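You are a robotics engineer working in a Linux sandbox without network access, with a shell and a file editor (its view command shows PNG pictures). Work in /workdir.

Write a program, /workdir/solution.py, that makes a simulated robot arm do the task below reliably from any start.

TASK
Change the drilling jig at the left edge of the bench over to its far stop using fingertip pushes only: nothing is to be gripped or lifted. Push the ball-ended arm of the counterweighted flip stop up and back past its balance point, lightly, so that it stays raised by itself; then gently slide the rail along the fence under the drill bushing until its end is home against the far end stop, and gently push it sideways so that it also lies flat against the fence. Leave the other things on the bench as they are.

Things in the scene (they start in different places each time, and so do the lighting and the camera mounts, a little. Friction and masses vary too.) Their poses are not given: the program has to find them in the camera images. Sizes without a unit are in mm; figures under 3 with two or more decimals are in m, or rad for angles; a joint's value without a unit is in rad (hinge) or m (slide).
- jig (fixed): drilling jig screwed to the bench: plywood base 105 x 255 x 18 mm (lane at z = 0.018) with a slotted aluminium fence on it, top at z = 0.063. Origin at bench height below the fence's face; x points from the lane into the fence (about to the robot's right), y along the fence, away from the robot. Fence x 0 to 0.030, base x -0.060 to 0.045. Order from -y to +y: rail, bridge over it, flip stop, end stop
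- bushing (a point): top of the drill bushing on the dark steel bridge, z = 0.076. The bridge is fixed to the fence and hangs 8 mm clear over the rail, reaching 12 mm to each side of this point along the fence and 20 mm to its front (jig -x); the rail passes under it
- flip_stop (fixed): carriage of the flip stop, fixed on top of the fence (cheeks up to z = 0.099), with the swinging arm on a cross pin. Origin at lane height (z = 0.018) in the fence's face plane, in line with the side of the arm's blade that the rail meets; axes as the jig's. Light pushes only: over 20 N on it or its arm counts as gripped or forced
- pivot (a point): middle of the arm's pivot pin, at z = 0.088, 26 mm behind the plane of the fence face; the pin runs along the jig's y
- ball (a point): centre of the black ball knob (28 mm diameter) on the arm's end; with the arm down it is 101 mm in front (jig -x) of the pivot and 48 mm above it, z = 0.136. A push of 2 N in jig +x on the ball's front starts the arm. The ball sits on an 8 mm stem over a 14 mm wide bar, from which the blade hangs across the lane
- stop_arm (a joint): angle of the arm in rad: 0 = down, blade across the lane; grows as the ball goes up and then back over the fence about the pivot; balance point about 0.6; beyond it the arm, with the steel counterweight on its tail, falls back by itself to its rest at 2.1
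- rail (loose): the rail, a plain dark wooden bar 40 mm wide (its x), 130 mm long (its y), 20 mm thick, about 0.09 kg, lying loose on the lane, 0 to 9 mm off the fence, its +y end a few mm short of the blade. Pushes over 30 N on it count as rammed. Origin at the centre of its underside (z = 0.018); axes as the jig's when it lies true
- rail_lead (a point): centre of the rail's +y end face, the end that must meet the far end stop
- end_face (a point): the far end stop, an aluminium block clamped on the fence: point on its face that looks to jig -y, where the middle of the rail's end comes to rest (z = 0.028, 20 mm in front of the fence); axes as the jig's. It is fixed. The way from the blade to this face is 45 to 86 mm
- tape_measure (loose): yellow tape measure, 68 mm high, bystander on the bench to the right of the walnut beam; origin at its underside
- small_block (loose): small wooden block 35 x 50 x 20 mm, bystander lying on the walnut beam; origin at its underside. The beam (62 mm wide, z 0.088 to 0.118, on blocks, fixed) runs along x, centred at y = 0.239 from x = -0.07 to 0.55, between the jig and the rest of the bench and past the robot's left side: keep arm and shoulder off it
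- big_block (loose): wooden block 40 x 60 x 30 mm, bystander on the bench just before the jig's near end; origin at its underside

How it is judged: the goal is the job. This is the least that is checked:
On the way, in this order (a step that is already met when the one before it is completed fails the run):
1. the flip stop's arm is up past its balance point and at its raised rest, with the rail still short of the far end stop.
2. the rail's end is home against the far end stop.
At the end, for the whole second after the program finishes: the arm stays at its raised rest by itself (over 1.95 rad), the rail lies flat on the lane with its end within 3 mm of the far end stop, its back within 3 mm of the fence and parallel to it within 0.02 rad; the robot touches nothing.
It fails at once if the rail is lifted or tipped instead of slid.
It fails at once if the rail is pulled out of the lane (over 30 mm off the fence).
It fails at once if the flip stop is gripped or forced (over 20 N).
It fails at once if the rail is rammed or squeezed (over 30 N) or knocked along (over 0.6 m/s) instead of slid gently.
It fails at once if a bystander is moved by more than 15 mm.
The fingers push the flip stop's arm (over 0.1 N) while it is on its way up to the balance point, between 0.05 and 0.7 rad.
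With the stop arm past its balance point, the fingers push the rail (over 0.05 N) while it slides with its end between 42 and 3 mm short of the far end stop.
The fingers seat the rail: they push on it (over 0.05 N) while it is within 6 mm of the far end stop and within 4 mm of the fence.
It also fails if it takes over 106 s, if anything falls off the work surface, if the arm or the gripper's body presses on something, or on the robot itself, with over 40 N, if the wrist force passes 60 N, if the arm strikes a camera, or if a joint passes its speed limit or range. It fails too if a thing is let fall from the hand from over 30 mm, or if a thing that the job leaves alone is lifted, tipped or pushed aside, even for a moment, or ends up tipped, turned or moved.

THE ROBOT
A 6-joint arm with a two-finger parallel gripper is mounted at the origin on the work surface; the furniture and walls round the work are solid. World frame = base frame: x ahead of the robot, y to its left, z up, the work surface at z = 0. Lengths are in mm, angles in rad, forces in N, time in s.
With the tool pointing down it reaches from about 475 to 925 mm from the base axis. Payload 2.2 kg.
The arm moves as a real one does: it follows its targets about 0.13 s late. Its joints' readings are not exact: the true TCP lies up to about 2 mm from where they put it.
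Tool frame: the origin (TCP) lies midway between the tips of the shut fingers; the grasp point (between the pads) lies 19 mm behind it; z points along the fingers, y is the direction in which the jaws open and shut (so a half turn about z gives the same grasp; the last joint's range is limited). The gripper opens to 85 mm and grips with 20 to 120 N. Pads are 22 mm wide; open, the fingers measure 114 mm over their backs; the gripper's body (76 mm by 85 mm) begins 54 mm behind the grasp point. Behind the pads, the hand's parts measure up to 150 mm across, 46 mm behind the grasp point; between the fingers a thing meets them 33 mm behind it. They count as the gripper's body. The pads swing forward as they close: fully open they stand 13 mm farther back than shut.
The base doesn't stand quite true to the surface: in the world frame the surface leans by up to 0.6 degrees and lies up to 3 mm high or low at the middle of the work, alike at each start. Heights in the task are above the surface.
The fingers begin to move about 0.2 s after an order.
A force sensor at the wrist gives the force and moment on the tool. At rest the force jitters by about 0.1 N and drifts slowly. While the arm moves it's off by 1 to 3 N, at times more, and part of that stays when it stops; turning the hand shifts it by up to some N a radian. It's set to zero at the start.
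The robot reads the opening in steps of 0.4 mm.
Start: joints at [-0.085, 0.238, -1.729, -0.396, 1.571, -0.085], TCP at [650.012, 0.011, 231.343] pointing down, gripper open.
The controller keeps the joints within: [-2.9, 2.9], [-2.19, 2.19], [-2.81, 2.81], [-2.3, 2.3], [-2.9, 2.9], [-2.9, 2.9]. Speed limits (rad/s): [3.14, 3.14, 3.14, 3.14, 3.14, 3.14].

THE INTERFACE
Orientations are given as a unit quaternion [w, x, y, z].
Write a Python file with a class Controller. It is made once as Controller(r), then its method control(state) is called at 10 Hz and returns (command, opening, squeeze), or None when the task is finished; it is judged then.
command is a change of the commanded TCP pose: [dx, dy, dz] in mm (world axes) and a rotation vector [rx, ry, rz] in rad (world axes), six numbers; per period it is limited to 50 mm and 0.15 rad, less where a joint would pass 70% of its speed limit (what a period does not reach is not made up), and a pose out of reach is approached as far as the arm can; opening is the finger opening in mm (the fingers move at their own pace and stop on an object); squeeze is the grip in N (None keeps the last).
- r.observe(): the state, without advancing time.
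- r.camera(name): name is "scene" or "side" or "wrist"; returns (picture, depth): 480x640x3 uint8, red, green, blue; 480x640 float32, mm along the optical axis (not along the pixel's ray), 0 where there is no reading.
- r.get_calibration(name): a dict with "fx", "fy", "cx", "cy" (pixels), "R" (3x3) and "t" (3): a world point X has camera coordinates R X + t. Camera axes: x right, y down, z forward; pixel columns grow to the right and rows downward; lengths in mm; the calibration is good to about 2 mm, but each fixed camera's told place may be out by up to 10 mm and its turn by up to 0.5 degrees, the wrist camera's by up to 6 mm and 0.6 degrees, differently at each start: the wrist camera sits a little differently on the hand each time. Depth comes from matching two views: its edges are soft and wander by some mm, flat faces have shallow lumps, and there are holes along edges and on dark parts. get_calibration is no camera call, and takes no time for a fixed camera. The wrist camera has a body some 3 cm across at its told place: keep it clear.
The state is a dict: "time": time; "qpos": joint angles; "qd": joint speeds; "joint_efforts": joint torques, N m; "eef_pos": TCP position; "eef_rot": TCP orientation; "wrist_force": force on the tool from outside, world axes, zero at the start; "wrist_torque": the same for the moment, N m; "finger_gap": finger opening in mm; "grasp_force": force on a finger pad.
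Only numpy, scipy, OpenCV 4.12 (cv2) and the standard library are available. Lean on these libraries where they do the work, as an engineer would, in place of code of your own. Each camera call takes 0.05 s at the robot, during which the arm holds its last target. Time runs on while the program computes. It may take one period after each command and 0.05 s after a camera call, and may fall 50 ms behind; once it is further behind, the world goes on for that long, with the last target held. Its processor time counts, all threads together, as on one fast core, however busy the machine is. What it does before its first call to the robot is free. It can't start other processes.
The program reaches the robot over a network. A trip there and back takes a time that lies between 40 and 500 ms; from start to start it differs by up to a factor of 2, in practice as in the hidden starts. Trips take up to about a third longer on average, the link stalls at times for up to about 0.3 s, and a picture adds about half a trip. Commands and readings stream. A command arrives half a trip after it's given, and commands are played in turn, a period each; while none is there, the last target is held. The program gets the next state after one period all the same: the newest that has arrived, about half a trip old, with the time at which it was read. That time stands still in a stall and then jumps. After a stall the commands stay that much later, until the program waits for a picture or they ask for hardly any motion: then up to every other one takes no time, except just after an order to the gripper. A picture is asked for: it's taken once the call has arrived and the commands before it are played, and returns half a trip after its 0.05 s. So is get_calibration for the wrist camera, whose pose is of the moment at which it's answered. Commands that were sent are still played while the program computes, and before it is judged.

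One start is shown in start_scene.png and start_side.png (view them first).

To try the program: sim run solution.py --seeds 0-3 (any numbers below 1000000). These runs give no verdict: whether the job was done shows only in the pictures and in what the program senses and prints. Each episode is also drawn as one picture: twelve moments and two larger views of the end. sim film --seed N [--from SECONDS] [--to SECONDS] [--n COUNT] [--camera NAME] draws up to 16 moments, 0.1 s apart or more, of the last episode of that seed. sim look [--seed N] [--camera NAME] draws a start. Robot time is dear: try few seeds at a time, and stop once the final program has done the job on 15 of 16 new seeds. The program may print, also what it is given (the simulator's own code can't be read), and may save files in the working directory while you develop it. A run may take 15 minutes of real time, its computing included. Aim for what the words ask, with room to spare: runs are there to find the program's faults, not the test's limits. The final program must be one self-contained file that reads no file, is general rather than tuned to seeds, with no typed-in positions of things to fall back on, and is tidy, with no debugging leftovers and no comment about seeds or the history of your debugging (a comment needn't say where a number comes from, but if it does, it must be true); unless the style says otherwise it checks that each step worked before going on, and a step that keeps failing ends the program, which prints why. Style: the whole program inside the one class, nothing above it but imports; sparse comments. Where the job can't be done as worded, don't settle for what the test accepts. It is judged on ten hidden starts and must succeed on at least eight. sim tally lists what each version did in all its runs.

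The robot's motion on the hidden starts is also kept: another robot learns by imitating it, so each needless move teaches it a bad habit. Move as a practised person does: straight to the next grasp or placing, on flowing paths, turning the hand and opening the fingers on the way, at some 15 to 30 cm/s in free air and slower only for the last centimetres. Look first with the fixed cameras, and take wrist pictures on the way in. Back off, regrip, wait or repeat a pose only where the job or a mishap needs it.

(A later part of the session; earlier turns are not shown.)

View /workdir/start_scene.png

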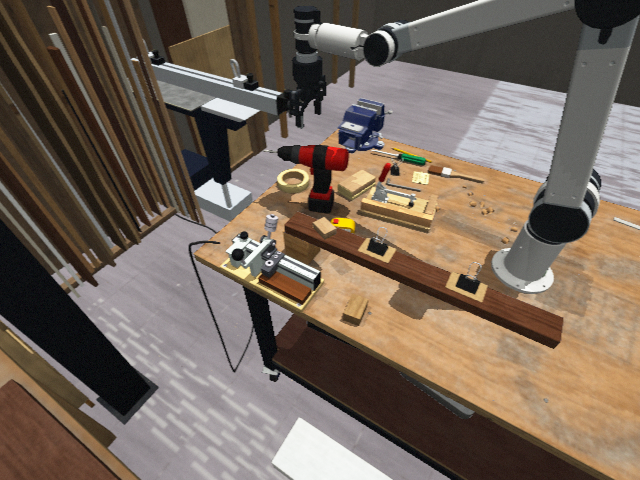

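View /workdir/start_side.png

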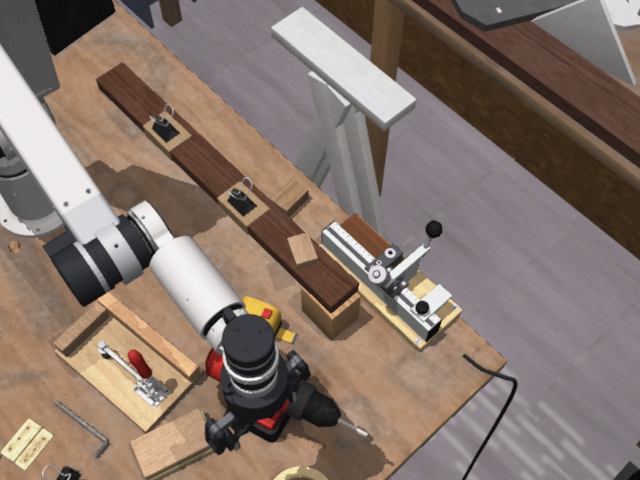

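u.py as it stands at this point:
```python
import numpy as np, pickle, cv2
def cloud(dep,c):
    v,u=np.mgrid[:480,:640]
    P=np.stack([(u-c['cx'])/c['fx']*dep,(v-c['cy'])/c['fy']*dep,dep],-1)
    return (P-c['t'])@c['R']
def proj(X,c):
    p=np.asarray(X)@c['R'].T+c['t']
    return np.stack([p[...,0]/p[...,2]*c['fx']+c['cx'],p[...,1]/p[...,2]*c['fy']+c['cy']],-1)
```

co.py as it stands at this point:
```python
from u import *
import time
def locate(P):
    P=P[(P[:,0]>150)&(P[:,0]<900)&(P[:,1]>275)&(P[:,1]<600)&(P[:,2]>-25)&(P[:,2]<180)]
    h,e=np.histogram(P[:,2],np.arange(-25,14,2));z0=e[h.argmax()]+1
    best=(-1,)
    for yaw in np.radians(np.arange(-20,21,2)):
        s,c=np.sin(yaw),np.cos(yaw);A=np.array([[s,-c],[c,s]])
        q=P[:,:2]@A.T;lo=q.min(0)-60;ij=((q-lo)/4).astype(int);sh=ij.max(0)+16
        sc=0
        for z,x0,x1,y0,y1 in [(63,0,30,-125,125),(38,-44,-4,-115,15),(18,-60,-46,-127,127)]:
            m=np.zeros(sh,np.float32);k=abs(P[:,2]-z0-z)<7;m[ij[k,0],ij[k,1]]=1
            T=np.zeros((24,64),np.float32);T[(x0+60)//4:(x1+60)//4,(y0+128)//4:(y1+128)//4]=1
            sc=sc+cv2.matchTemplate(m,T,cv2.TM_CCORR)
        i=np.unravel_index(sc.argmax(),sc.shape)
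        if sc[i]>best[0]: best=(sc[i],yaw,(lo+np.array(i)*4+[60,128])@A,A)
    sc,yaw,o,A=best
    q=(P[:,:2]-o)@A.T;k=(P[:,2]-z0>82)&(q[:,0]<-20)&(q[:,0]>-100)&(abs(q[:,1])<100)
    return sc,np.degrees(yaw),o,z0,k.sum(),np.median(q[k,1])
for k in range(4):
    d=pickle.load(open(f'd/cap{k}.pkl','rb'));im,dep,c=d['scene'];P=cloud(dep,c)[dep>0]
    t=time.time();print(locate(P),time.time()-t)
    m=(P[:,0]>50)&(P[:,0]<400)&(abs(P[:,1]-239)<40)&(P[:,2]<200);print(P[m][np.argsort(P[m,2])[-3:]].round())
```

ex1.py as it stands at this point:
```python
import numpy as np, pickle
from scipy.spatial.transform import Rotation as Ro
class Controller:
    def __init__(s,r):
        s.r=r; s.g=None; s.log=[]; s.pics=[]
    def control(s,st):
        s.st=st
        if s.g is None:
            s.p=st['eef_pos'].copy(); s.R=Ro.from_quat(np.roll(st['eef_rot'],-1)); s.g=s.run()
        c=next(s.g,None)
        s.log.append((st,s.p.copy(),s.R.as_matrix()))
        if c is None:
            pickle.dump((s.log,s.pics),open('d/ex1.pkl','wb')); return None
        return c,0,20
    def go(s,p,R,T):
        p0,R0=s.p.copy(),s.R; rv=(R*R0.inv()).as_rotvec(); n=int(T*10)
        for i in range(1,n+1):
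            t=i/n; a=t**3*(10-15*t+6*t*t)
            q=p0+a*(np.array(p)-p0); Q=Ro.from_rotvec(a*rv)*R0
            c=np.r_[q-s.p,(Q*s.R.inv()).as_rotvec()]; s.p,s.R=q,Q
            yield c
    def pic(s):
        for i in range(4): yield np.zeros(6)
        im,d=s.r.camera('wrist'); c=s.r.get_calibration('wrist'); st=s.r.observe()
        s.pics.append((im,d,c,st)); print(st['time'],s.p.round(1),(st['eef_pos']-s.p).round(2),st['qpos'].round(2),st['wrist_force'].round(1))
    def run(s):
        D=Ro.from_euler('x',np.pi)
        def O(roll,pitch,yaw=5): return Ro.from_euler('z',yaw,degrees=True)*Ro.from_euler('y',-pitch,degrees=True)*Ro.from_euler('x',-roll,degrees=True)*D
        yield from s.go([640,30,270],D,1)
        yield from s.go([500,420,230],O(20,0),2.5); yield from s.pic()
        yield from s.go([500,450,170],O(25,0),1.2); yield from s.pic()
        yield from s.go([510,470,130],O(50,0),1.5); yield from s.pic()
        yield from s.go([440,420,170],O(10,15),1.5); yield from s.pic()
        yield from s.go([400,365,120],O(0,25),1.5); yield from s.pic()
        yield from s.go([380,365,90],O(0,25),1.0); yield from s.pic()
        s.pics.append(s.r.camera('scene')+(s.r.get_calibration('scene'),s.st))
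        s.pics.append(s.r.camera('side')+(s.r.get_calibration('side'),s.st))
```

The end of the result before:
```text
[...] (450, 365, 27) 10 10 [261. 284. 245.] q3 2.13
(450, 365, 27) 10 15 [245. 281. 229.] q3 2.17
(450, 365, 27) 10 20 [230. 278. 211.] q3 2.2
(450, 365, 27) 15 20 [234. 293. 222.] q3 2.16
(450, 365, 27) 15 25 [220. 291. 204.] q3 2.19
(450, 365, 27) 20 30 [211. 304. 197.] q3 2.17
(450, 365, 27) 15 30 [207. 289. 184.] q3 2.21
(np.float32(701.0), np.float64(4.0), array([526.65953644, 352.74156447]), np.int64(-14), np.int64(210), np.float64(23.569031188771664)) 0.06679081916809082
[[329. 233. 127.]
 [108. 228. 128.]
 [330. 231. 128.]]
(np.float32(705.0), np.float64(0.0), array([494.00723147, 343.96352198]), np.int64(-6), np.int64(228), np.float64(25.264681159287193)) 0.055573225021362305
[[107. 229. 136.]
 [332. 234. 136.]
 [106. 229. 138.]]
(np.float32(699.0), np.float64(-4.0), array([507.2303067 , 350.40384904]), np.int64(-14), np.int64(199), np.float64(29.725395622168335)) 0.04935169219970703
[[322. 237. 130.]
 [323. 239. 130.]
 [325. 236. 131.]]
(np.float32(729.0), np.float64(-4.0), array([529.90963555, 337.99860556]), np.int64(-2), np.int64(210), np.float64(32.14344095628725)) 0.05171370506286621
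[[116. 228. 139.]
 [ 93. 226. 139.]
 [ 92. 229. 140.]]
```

```bash
cd /workdir; python3 - <<'E'
s=open('ex1.py').read()
co=open('co.py').read();co=co[co.index('def locate'):co.index('for k in range(4)')]
u=open('u.py').read()
s=u+co+s[:s.index('        yield from s.go([640')]+'''        im,dep=s.r.camera('scene');c=s.r.get_calibration('scene');s.pics.append((im,dep,c,s.st))
        sc,yaw,o,z0,n,ya=locate(cloud(dep,c)[dep>0]);print(sc,yaw,o,z0,n,ya)
        a=np.radians(yaw);A=np.array([[np.sin(a),-np.cos(a)],[np.cos(a),np.sin(a)]])
        W=lambda x,y,z:np.r_[o+np.array([x,y+ya])@A,z]
        yield from s.go([640,30,265],D,.8)
        yield from s.go(W(-115,-45,205),O(15,5,yaw),2.5); yield from s.pic()
        yield from s.go(W(-55,-85,150),O(15,15,yaw),1.2); yield from s.pic()
'''
s=s.replace("open('d/ex1.pkl','wb')","open('d/ex2_%d.pkl'%int(s.pics[0][2]['t'][0]*10),'wb')").replace("print(sc,","print(int(c['t'][0]*10),sc,")
open('ex2.py','w').write(s)
E
sim run ex2.py --seeds 1-8 | grep -v drawn; cat > v7.py <<'E'
from u import *
import glob
ims=[]
for f in sorted(glob.glob('d/ex2*')):
    log,pics=pickle.load(open(f,'rb'));print(f)
    ims.append(np.hstack([p[0][:380,220:560,::-1] for p in pics[1:]]))
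ims.append(ims[0]*0)
cv2.imwrite('a.png',np.vstack([np.hstack(ims[i:i+3]) for i in range(0,9,3)]))
E
python3 v7.py
```

View /workdir/a.png

```text
seed 1: ran (8.82 s, 0.07 s of it while the program computed)
  peaks (forces smoothed over 0.04 s; joint_speed as a share of its limit): {'wrist_N': 1.46, 'joint_speed': 0.21}
  printed:
    5727 701.0 4.0 [526.65953644 352.74156447] -14 210 23.569031188771664
    4.925 [497.3 466.  205. ] [1.34 2.36 1.11] [ 0.76  0.39 -1.56 -0.29  1.31  0.71] [-0.1  0.6  0.4]
    7.375 [461.5 403.3 150. ] [1.24 2.47 1.09] [ 0.77  0.29 -1.97 -0.72  1.2   0.72] [-0.3  0.8  0.6]
seed 2: ran (10.34 s, 0.06 s of it while the program computed)
  peaks (forces smoothed over 0.04 s; joint_speed as a share of its limit): {'wrist_N': 1.58, 'joint_speed': 0.21}
  printed:
    5304 699.0 -4.0 [507.2303067  350.40384904] -14 199 29.725395622168335
    5.7167 [500.  466.2 205. ] [1.18 2.52 1.1 ] [ 0.75  0.41 -1.52 -0.23  1.33  0.85] [-0.2 -0.1  0.2]
    8.775 [455.9 409.1 150. ] [1.26 2.43 1.08] [ 0.78  0.29 -1.92 -0.62  1.2   0.88] [-0.1 -0.1  0.4]
seed 3: ran (9.96 s)
  peaks (forces smoothed over 0.04 s; joint_speed as a share of its limit): {'wrist_N': 1.77, 'joint_speed': 0.2}
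  printed:
    5467 705.0 0.0 [494.00723147 343.96352198] -6 228 25.264681159287193
    5.55 [474.3 459.  205. ] [1.19 2.52 1.1 ] [ 0.77  0.35 -1.61 -0.27  1.32  0.8 ] [ 0.1 -0.2 -0.4]
    8.4083 [434.3 399.  150. ] [1.26 2.44 1.08] [ 0.79  0.24 -2.01 -0.67  1.2   0.82] [ 0.1 -0.3 -0.2]
seed 4: ran (9.32 s, 0.06 s of it while the program computed)
  peaks (forces smoothed over 0.04 s; joint_speed as a share of its limit): {'wrist_N': 1.67, 'joint_speed': 0.2}
  printed:
    5487 718.0 -4.0 [555.81228734 347.72017949] 2 216 23.288399128851538
    5.225 [542.2 464.  205. ] [1.21 2.49 1.07] [ 0.71  0.48 -1.43 -0.21  1.32  0.8 ] [ 0.2  0.5 -0. ]
    7.7917 [498.1 406.9 150. ] [1.25 2.45 1.09] [ 0.73  0.36 -1.85 -0.62  1.2   0.83] [ 0.2  0.5 -0. ]
seed 5: ran (8.86 s)
  peaks (forces smoothed over 0.04 s; joint_speed as a share of its limit): {'wrist_N': 1.44, 'joint_speed': 0.2}
  printed:
    5718 695.0 -2.0 [553.77516469 349.62811843] 0 211 29.067754903707375
    5.0 [541.9 465.1 205. ] [1.26 2.43 1.07] [ 0.71  0.48 -1.44 -0.23  1.32  0.77] [-0.2  0.5 -0.4]
    7.4167 [499.8 406.5 150. ] [1.26 2.45 1.09] [ 0.73  0.36 -1.86 -0.65  1.2   0.79] [-0.5  0.4 -0.5]
seed 6: ran (8.69 s, 0.05 s of it while the program computed)
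  peaks (forces smoothed over 0.04 s; joint_speed as a share of its limit): {'wrist_N': 1.7, 'joint_speed': 0.2}
  printed:
    5657 722.0 0.0 [534.04132923 347.99304628] 0 209 23.637868230930962
    4.8667 [512.7 463.  205. ] [1.39 2.3  1.1 ] [ 0.74  0.42 -1.52 -0.26  1.32  0.76] [ 0.  -0.2 -0.2]
    7.2667 [472.7 403.  150. ] [1.26 2.45 1.09] [ 0.75  0.31 -1.93 -0.67  1.2   0.78] [ 0.1 -0.1 -0.1]
seed 7: ran (10.17 s)
  peaks (forces smoothed over 0.04 s; joint_speed as a share of its limit): {'wrist_N': 1.36, 'joint_speed': 0.2}
  printed:
    5398 697.0 -4.0 [527.63560687 351.57634121] -10 283 24.60455226772667
    5.6167 [515.3 467.7 205. ] [1.19 2.52 1.11] [ 0.74  0.44 -1.48 -0.22  1.33  0.83] [-0.  -0.   0.1]
    8.6167 [471.2 410.7 150. ] [1.26 2.44 1.08] [ 0.76  0.32 -1.89 -0.62  1.2   0.87] [-0.1  0.3  0.2]
seed 8: ran (9.87 s, 0.07 s of it while the program computed)
  peaks (forces smoothed over 0.04 s; joint_speed as a share of its limit): {'wrist_N': 4.08, 'joint_speed': 0.29}
  printed:
    5563 634.0 2.0 [520.15831008 348.58657671] -6 250 27.91041007778956
    5.55 [499.1 462.9 205. ] [1.25 2.46 1.11] [ 0.75  0.39 -1.56 -0.28  1.31  0.74] [0.3 0.3 0.4]
    8.35 [461.2 401.6 150. ] [1.25 2.45 1.08] [ 0.76  0.29 -1.96 -0.7   1.2   0.76] [-0.2  0.3  0. ]
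8 run
d/ex2_5304.pkl
d/ex2_5398.pkl
d/ex2_5467.pkl
d/ex2_5487.pkl
d/ex2_5563.pkl
d/ex2_5657.pkl
d/ex2_5718.pkl
d/ex2_5727.pkl
```

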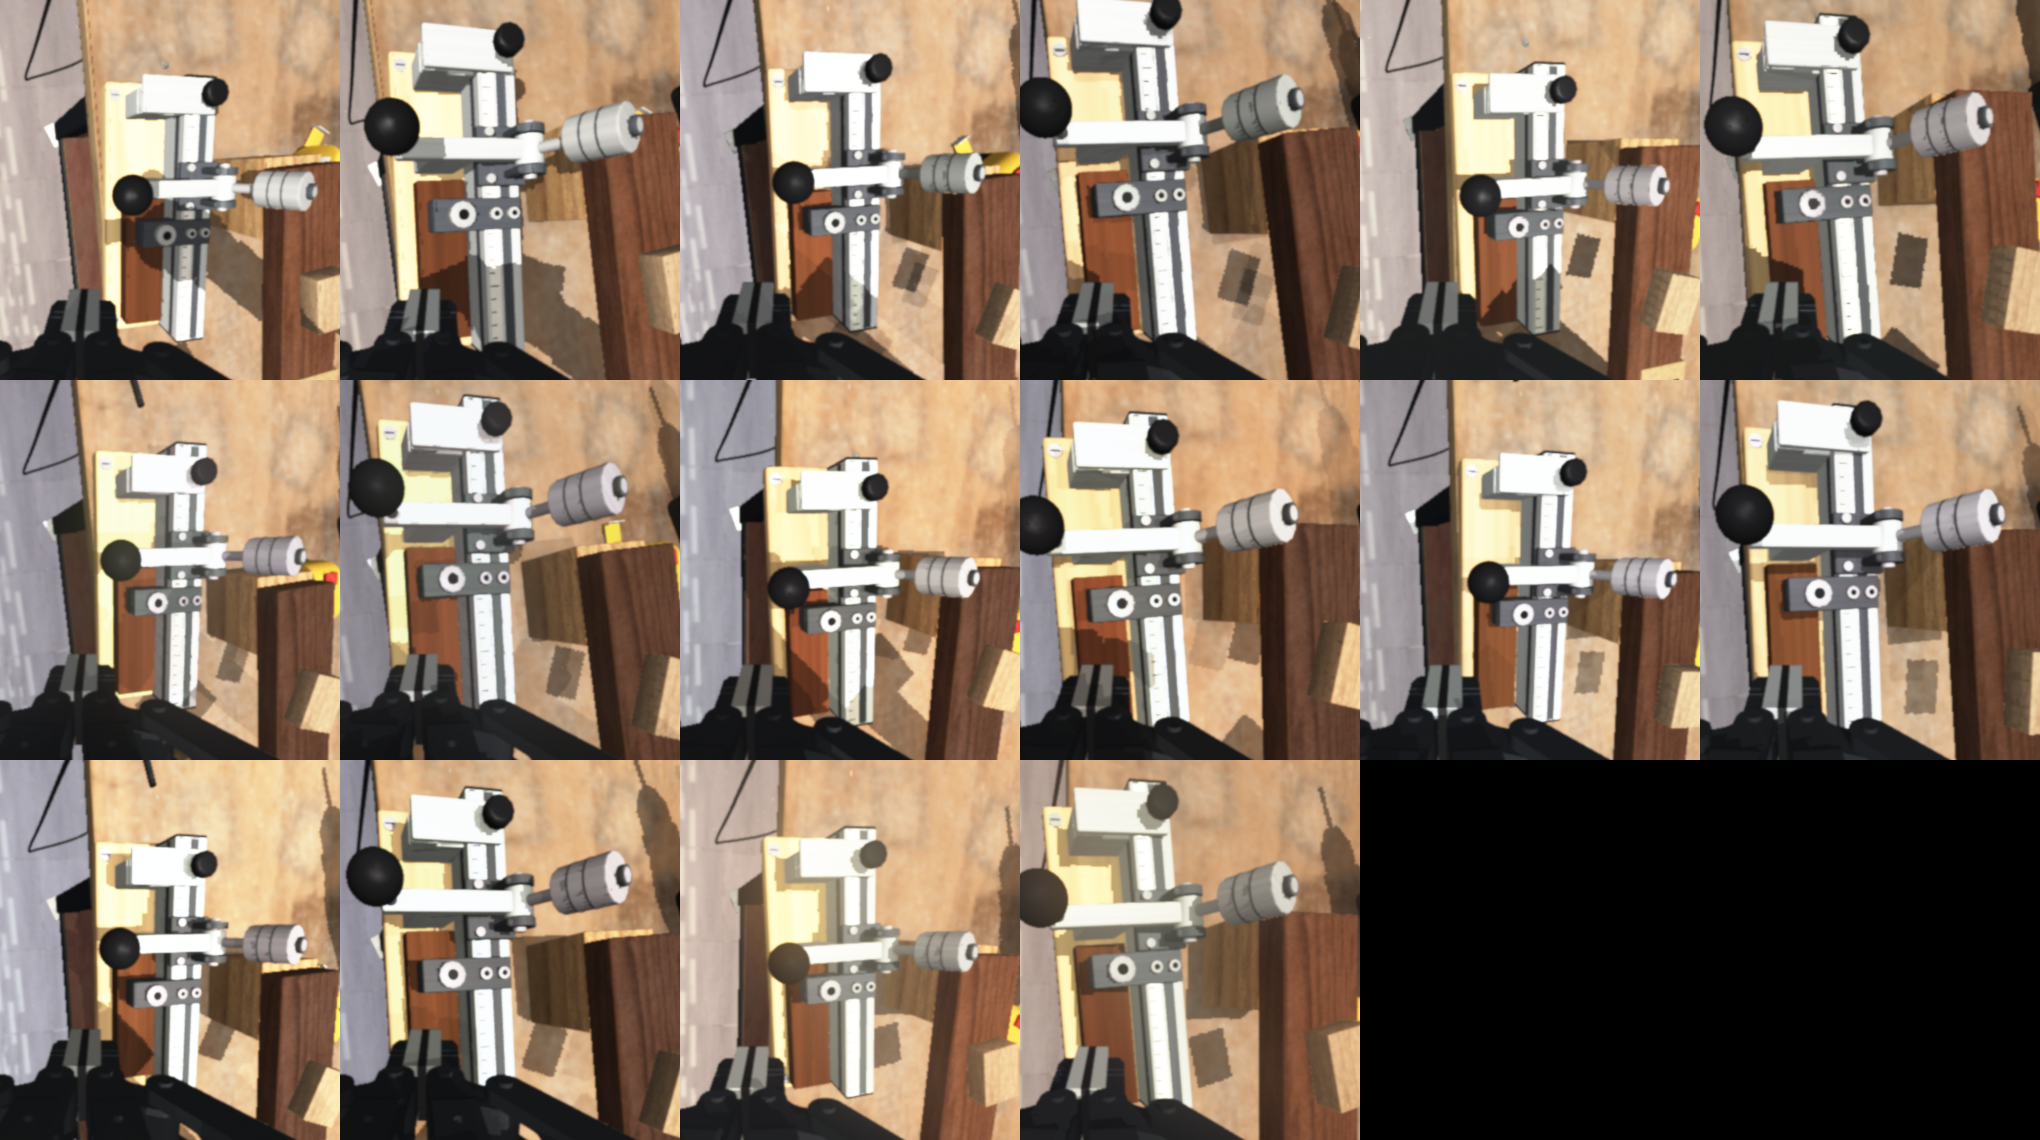

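```bash
cd /workdir; cat > fine.py <<'E'
from u import *
import glob
from scipy.spatial.transform import Rotation as Ro
from scipy.ndimage import map_coordinates, gaussian_filter1d
np.set_printoptions(linewidth=200,precision=2,suppress=True)
def tip(im,dep,c,st):
    Rt=Ro.from_quat(np.roll(st['eef_rot'],-1)).as_matrix()
    ct=dict(c,R=c['R']@Rt,t=c['t']+c['R']@st['eef_pos'])
    T=cloud(dep,ct)[dep>0]
    k=(abs(T[:,0]-8)<14)&(abs(T[:,1])<25)&(abs(T[:,2]+22)<8)
    y0=np.mean(np.percentile(T[k,1],[5,95]))
    x0=np.median(T[k&(abs(T[:,1]-y0)<5),0])
    y,z=np.arange(-20,20,.2),np.arange(-30,20,.2)
    G=np.stack(np.broadcast_arrays(x0,y[None]+y0,z[:,None]),-1)
    uv=proj(G,ct).astype(np.float32)
    a=cv2.remap(im.astype(np.float32),uv,None,cv2.INTER_LINEAR);d=cv2.remap(dep,uv,None,cv2.INTER_NEAREST)
    prof=a[(z>-28)&(z<-14)].mean((0,2));t=np.arange(-50,51)*.2
    T_=((abs(t)>1.3)&(abs(t)<7.3))*1.;sc=np.correlate(prof,T_-T_.mean(),'same');sc[abs(y)>5]=-1e9
    dy=y[sc.argmax()]
    cols=abs(y-dy)<6
    zc=(G@ct['R'].T+ct['t'])[...,2]
    near=((d>0)&(d<zc+35))[:,cols].mean(1);far=(d>zc+35)[:,cols].mean(1)
    zd=z[np.argmax(far>.5)]
    g=np.abs(gaussian_filter1d(a[:,cols],3,axis=0,order=1)).mean((1,2));g[abs(z-zd)>4]=0
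    return np.array([x0,y0+dy,z[g.argmax()]]),dy,zd,a
if __name__=='__main__':
  ims=[];al=[]
  for f in sorted(glob.glob('d/ex2*'))+['d/ex1.pkl']:
    log,pics=pickle.load(open(f,'rb'));r=[]
    for p in (pics[1:] if 'ex2' in f else pics[:2]):
        o=tip(*p);print(f,o[0],round(o[1],1),round(o[2],1));r.append(o[3][::-1,:,::-1]);al.append(o[0])
    ims.append(np.vstack(r))
  print(np.mean(al,0),np.std(al,0))
  cv2.imwrite('a.png',np.hstack(ims))
E
python3 fine.py
```

View /workdir/a.png

```text
d/ex2_5304.pkl [ 7.11  1.24 -2.4 ] -0.0 1.0
d/ex2_5304.pkl [ 7.13  1.32 -2.6 ] -0.4 -1.2
d/ex2_5398.pkl [11.37 -1.24 -4.  ] -0.2 -0.0
d/ex2_5398.pkl [11.49 -1.28 -5.  ] -0.2 -3.4
d/ex2_5467.pkl [11.86  0.77 -5.2 ] 0.2 -1.2
d/ex2_5467.pkl [11.79  0.62 -5.2 ] -0.2 -3.0
d/ex2_5487.pkl [12.73  0.56  1.  ] -0.6 4.8
d/ex2_5487.pkl [12.82  0.52  0.8 ] -0.2 2.2
d/ex2_5563.pkl [ 9.97 -1.57 -4.  ] -0.2 -0.0
d/ex2_5563.pkl [ 9.97 -1.61 -4.2 ] -1.0 -3.2
d/ex2_5657.pkl [11.49  2.56 -7.8 ] 0.2 -5.6
d/ex2_5657.pkl [11.42  2.31 -7.6 ] -0.2 -6.4
d/ex2_5718.pkl [15.85  2.12  0.2 ] -0.6 4.2
d/ex2_5718.pkl [15.88  1.99 -1.  ] -0.6 1.8
d/ex2_5727.pkl [ 9.1  -3.58 -4.  ] -0.2 -0.2
d/ex2_5727.pkl [ 9.17 -3.5  -4.2 ] -0.2 -2.6
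d/ex1.pkl [ 8.42  2.52 -5.2 ] -0.2 -3.0
d/ex1.pkl [ 8.33  2.49 -4.8 ] -0.4 -2.8
[10.88  0.35 -3.62] [2.46 1.96 2.47]
[ WARN:0@0.955] global loadsave.cpp:1063 imwrite_ Unsupported depth image for selected encoder is fallbacked to CV_8U.
```

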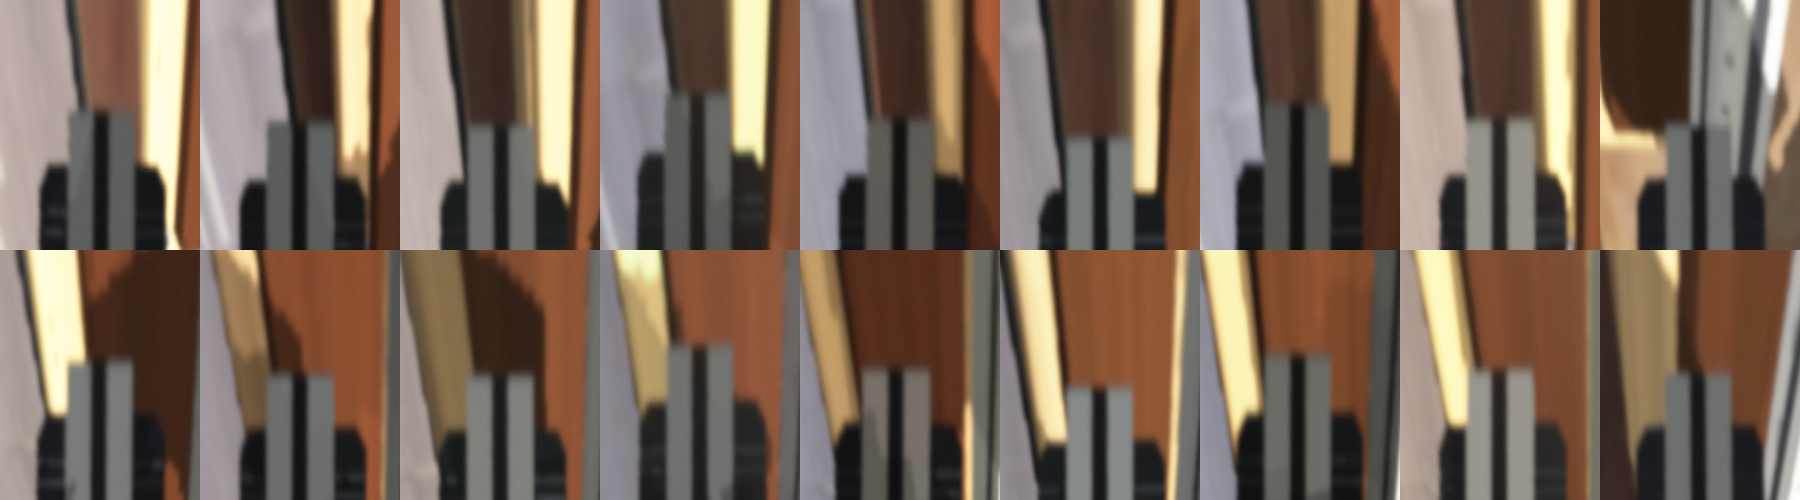

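```bash
cd /workdir; cat > fine2.py <<'E'
from fine import *
exec(open('co.py').read().split('for k in range(4)')[0])
def box(P,x,y,z): return P[(P[:,0]>x[0])&(P[:,0]<x[1])&(P[:,1]>y[0])&(P[:,1]<y[1])&(P[:,2]>z[0])&(P[:,2]<z[1])]
def line(P):
    vy,vx,y,x=cv2.fitLine(P[:,[1,0]].astype(np.float32),cv2.DIST_HUBER,1,.01,.01).ravel();return x-y*vx/vy,vx/vy
def fit(W,o,A):
    for tol in (8,4,3):
        P=(W-o)@A
        parts=[(box(P,x,y,(z-tol,z+tol)),z) for x,y,z in [((5,25),(-150,100),63),((-55,-8),(-150,100),18),((-38,-12),(-150,0),38),((-60,120),(125,220),0)]]
        Q=np.vstack([p-[0,0,z] for p,z in parts]);a,b,c=np.linalg.lstsq(np.c_[Q[:,:2],np.ones(len(Q))],Q[:,2],rcond=None)[0]
        o=o+A[:,2]*c;A=A@Ro.from_rotvec([b,-a,0]).as_matrix()
        P=(W-o)@A
        F=box(P,(-2*tol,2*tol),(-140,45),(45,56));F=F[(F[:,1]<-70)|(F[:,1]>15)]
        x0,sl=line(F)
        B=box(P,(-55,-15),(-25,25),(86,100))
        o=o+A@[x0,np.mean(np.percentile(B[:,1],[10,90])) if len(B) else 0,0];A=A@Ro.from_rotvec([0,0,-sl]).as_matrix()
    return o,A,[len(p) for p,z in parts],[np.median(p[:,2])-z for p,z in parts],len(F)
if __name__=='__main__':
 rows=[]
 for f in sorted(glob.glob('d/ex2*')):
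    log,pics=pickle.load(open(f,'rb'));im,dep,c,_=pics[0]
    sc,yaw,o,z0,n,ya=locate(cloud(dep,c)[dep>0]);a=np.radians(yaw);A0=Ro.from_euler('z',a-np.pi/2).as_matrix();o0=np.r_[o,0]+A0[:,1]*ya;r=[]
    for p in pics[1:]:
        im,dep,c,st=p;Rt=Ro.from_quat(np.roll(st['eef_rot'],-1)).as_matrix()
        e=Rt@(np.array([11,0,-3.5])-tip(*p)[0]);c=dict(c,t=c['t']-c['R']@e)
        W=cloud(dep,c)[dep>0];o,A,n,res,nf=fit(W,o0,A0);P=(W-o)@A
        E=box(P,(-32,-8),(25,100),(28,58));Br=box(P,(-36,-2),(-90,-22),(66,80));Rf=box(P,(-60,-30),(-150,0),(24,32));Rf=Rf[Rf[:,1]>-130]
        Rt_=box(P,(-36,-14),(-170,0),(35,41))
        print(f[6:10],o,(o-o0)[:2],np.degrees(Ro.from_matrix(A).as_euler('xyz')),np.array(res),nf,'end %.1f %d'%(np.median(E[:,1]),len(E)),'br',np.percentile(Br[:,1],[2,98]),'rail %.1f %.3f'%line(Rf),np.percentile(Rt_[:,1],[.3,99.7]))
        x,y=np.arange(-70,40,.5),np.arange(110,-170,-.5);G=np.stack(np.broadcast_arrays(x[None],y[:,None],38.),-1)
        r.append(cv2.remap(im,proj(G@A.T+o,c).astype(np.float32),None,cv2.INTER_LINEAR)[...,::-1].copy());r[-1][::3,140]=(0,255,0);r[-1][int((110-np.median(E[:,1]))*2),::3]=(0,0,255);r[-1][220,::3]=(0,0,255)
    rows.append(np.vstack(r))
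 cv2.imwrite('a.png',np.hstack(rows))
E
python3 fine2.py
```

View /workdir/a.png

```text
5304 [535.54 340.69  -4.22] [-1.35 -7.64] [ -0.05  -0.23 -94.42] [ 0.08 -0.16 -0.54 -0.07] 524 end 63.3 125 br [-51.92 -31.98] rail -45.3 0.003 [-142.13  -20.99]
5304 [537.03 336.99  -4.58] [  0.14 -11.34] [ -0.1   -0.19 -94.92] [-0.12 -0.21 -0.45 -0.26] 562 end 64.3 516 br [-52.44 -31.47] rail -44.1 0.014 [-125.4    -5.12]
5398 [557.72 353.05  -2.81] [5.54 3.19] [ -0.52  -0.1  -92.42] [ 0.01 -0.06 -0.32 -0.08] 510 end 69.3 178 br [-50.54 -28.72] rail -46.6 0.003 [-143.94  -14.37]
5398 [559.38 348.72  -4.39] [ 7.2  -1.14] [ -0.54  -0.16 -92.93] [-0.06 -0.26 -0.47 -0.47] 596 end 70.3 611 br [-50.14 -28.96] rail -45.3 0.024 [-110.32   -5.74]
5467 [516.45 345.05  -4.1 ] [-2.82  1.08] [ -0.23   0.32 -88.99] [ 0.18 -0.1  -0.45 -0.08] 494 end 62.3 143 br [-46.74 -24.73] rail -45.5 0.001 [-143.25  -17.11]
5467 [517.19 341.36  -3.93] [-2.08 -2.6 ] [ -0.26   0.31 -89.06] [-0.14 -0.24 -0.51 -0.29] 576 end 63.6 538 br [-44.94 -23.96] rail -44.3 0.020 [-100.17   -5.87]
5487 [581.28 346.33  -4.03] [2.24 0.24] [ -0.31   0.23 -94.22] [ 0.11 -0.13 -0.5  -0.09] 498 end 54.4 153 br [-51.19 -29.67] rail -45.7 -0.007 [-141.07  -13.18]
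5487 [583.01 342.02  -4.38] [ 3.97 -4.08] [ -0.33   0.07 -94.5 ] [-0.22 -0.28 -0.5  -0.26] 530 end 55.8 544 br [-50.64 -29.49] rail -43.8 0.019 [-103.74   -5.25]
5563 [539.57 355.06  -1.85] [-8.48  5.5 ] [ -0.06  -0.3  -87.03] [ 0.09 -0.03 -0.37 -0.04] 450 end 55.0 131 br [-51.07 -29.46] rail -48.1 -0.014 [-146.86  -16.59]
5563 [539.4  353.45  -2.51] [-8.65  3.89] [ -0.1   -0.14 -87.03] [-0.13 -0.14 -0.56 -0.12] 496 end 56.4 453 br [-49.77 -29.09] rail -44.7 0.042 [-93.78  -5.83]
5657 [548.06 345.09  -4.2 ] [-9.62 -2.91] [ -0.28   0.26 -91.48] [ 0.06 -0.13 -0.48 -0.05] 487 end 66.4 125 br [-46.44 -24.52] rail -50.6 -0.031 [-139.45  -19.76]
5657 [549.05 341.38  -3.98] [-8.63 -6.62] [ -0.29   0.23 -91.46] [-0.21 -0.3  -0.5  -0.18] 584 end 68.3 537 br [-44.66 -24.31] rail -46.9 0.040 [-94.9  -5.3]
5718 [578.54 351.85  -1.26] [-4.29  3.24] [  0.09   0.02 -92.49] [-0.07 -0.1  -0.36 -0.04] 445 end 47.9 139 br [-57.84 -36.34] rail -43.8 0.017 [-140.9   -16.69]
5718 [579.71 347.49  -2.55] [-3.11 -1.12] [  0.05   0.06 -92.71] [-0.31 -0.25 -0.39 -0.16] 469 end 49.8 496 br [-56.6  -35.75] rail -43.3 0.042 [-94.13  -5.56]
5727 [545.51 358.11  -4.03] [-4.66  3.72] [ -0.24   0.17 -84.56] [ 0.12 -0.12 -0.39 -0.05] 493 end 62.5 149 br [-46.06 -24.43] rail -46.5 -0.002 [-140.96  -17.39]
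5727 [546.19 354.25  -4.21] [-3.98 -0.14] [ -0.24   0.17 -84.69] [-0.08 -0.25 -0.46 -0.22] 456 end 63.6 464 br [-43.92 -22.68] rail -44.6 0.039 [-127.89   -6.08]
```

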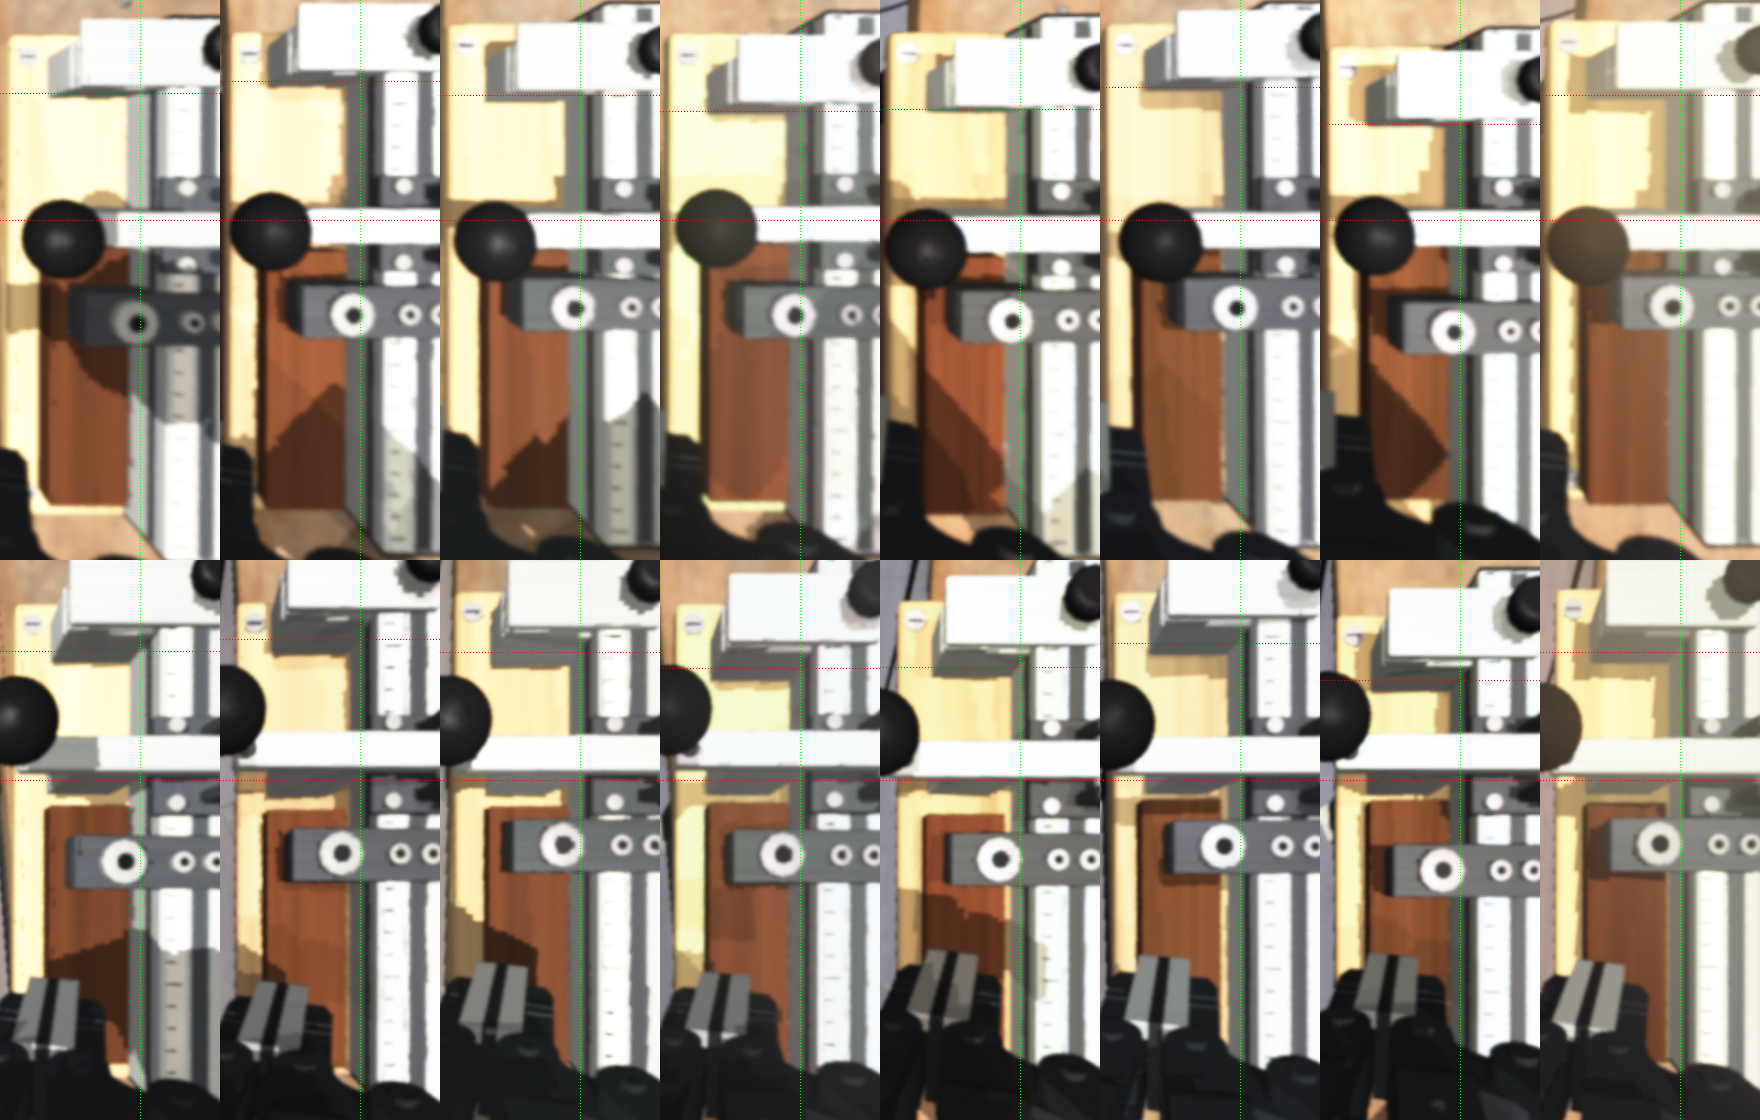

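```bash
cd /workdir; cat > fine3.py <<'E'
from fine2 import *
rows=[]
for f in sorted(glob.glob('d/ex2*')):
    log,pics=pickle.load(open(f,'rb'));im,dep,c,_=pics[0]
    sc,yaw,o,z0,n,ya=locate(cloud(dep,c)[dep>0]);a=np.radians(yaw);A0=Ro.from_euler('z',a-np.pi/2).as_matrix();o0=np.r_[o,0]+A0[:,1]*ya;r=[]
    for i,p in enumerate(pics[1:]):
        im,dep,c,st=p;Rt=Ro.from_quat(np.roll(st['eef_rot'],-1)).as_matrix()
        e=Rt@(np.array([11,0,-3.5])-tip(*p)[0]);c=dict(c,t=c['t']-c['R']@e)
        W=cloud(dep,c)[dep>0]
        if i==0: o,A,n,res,nf=fit(W,o0,A0)
        x,y=np.arange(-20,40,.25),np.arange(80,-140,-.25);G=np.stack(np.broadcast_arrays(x[None],y[:,None],63.),-1)
        r.append(cv2.remap(im,proj(G@A.T+o,c).astype(np.float32),None,cv2.INTER_LINEAR)[...,::-1].copy());r[-1][::3,80]=(0,255,0);r[-1][::3,200]=(0,255,0)
    rows.append(np.vstack(r))
cv2.imwrite('a.png',np.hstack(rows))
E
python3 fine3.py
```

View /workdir/a.png

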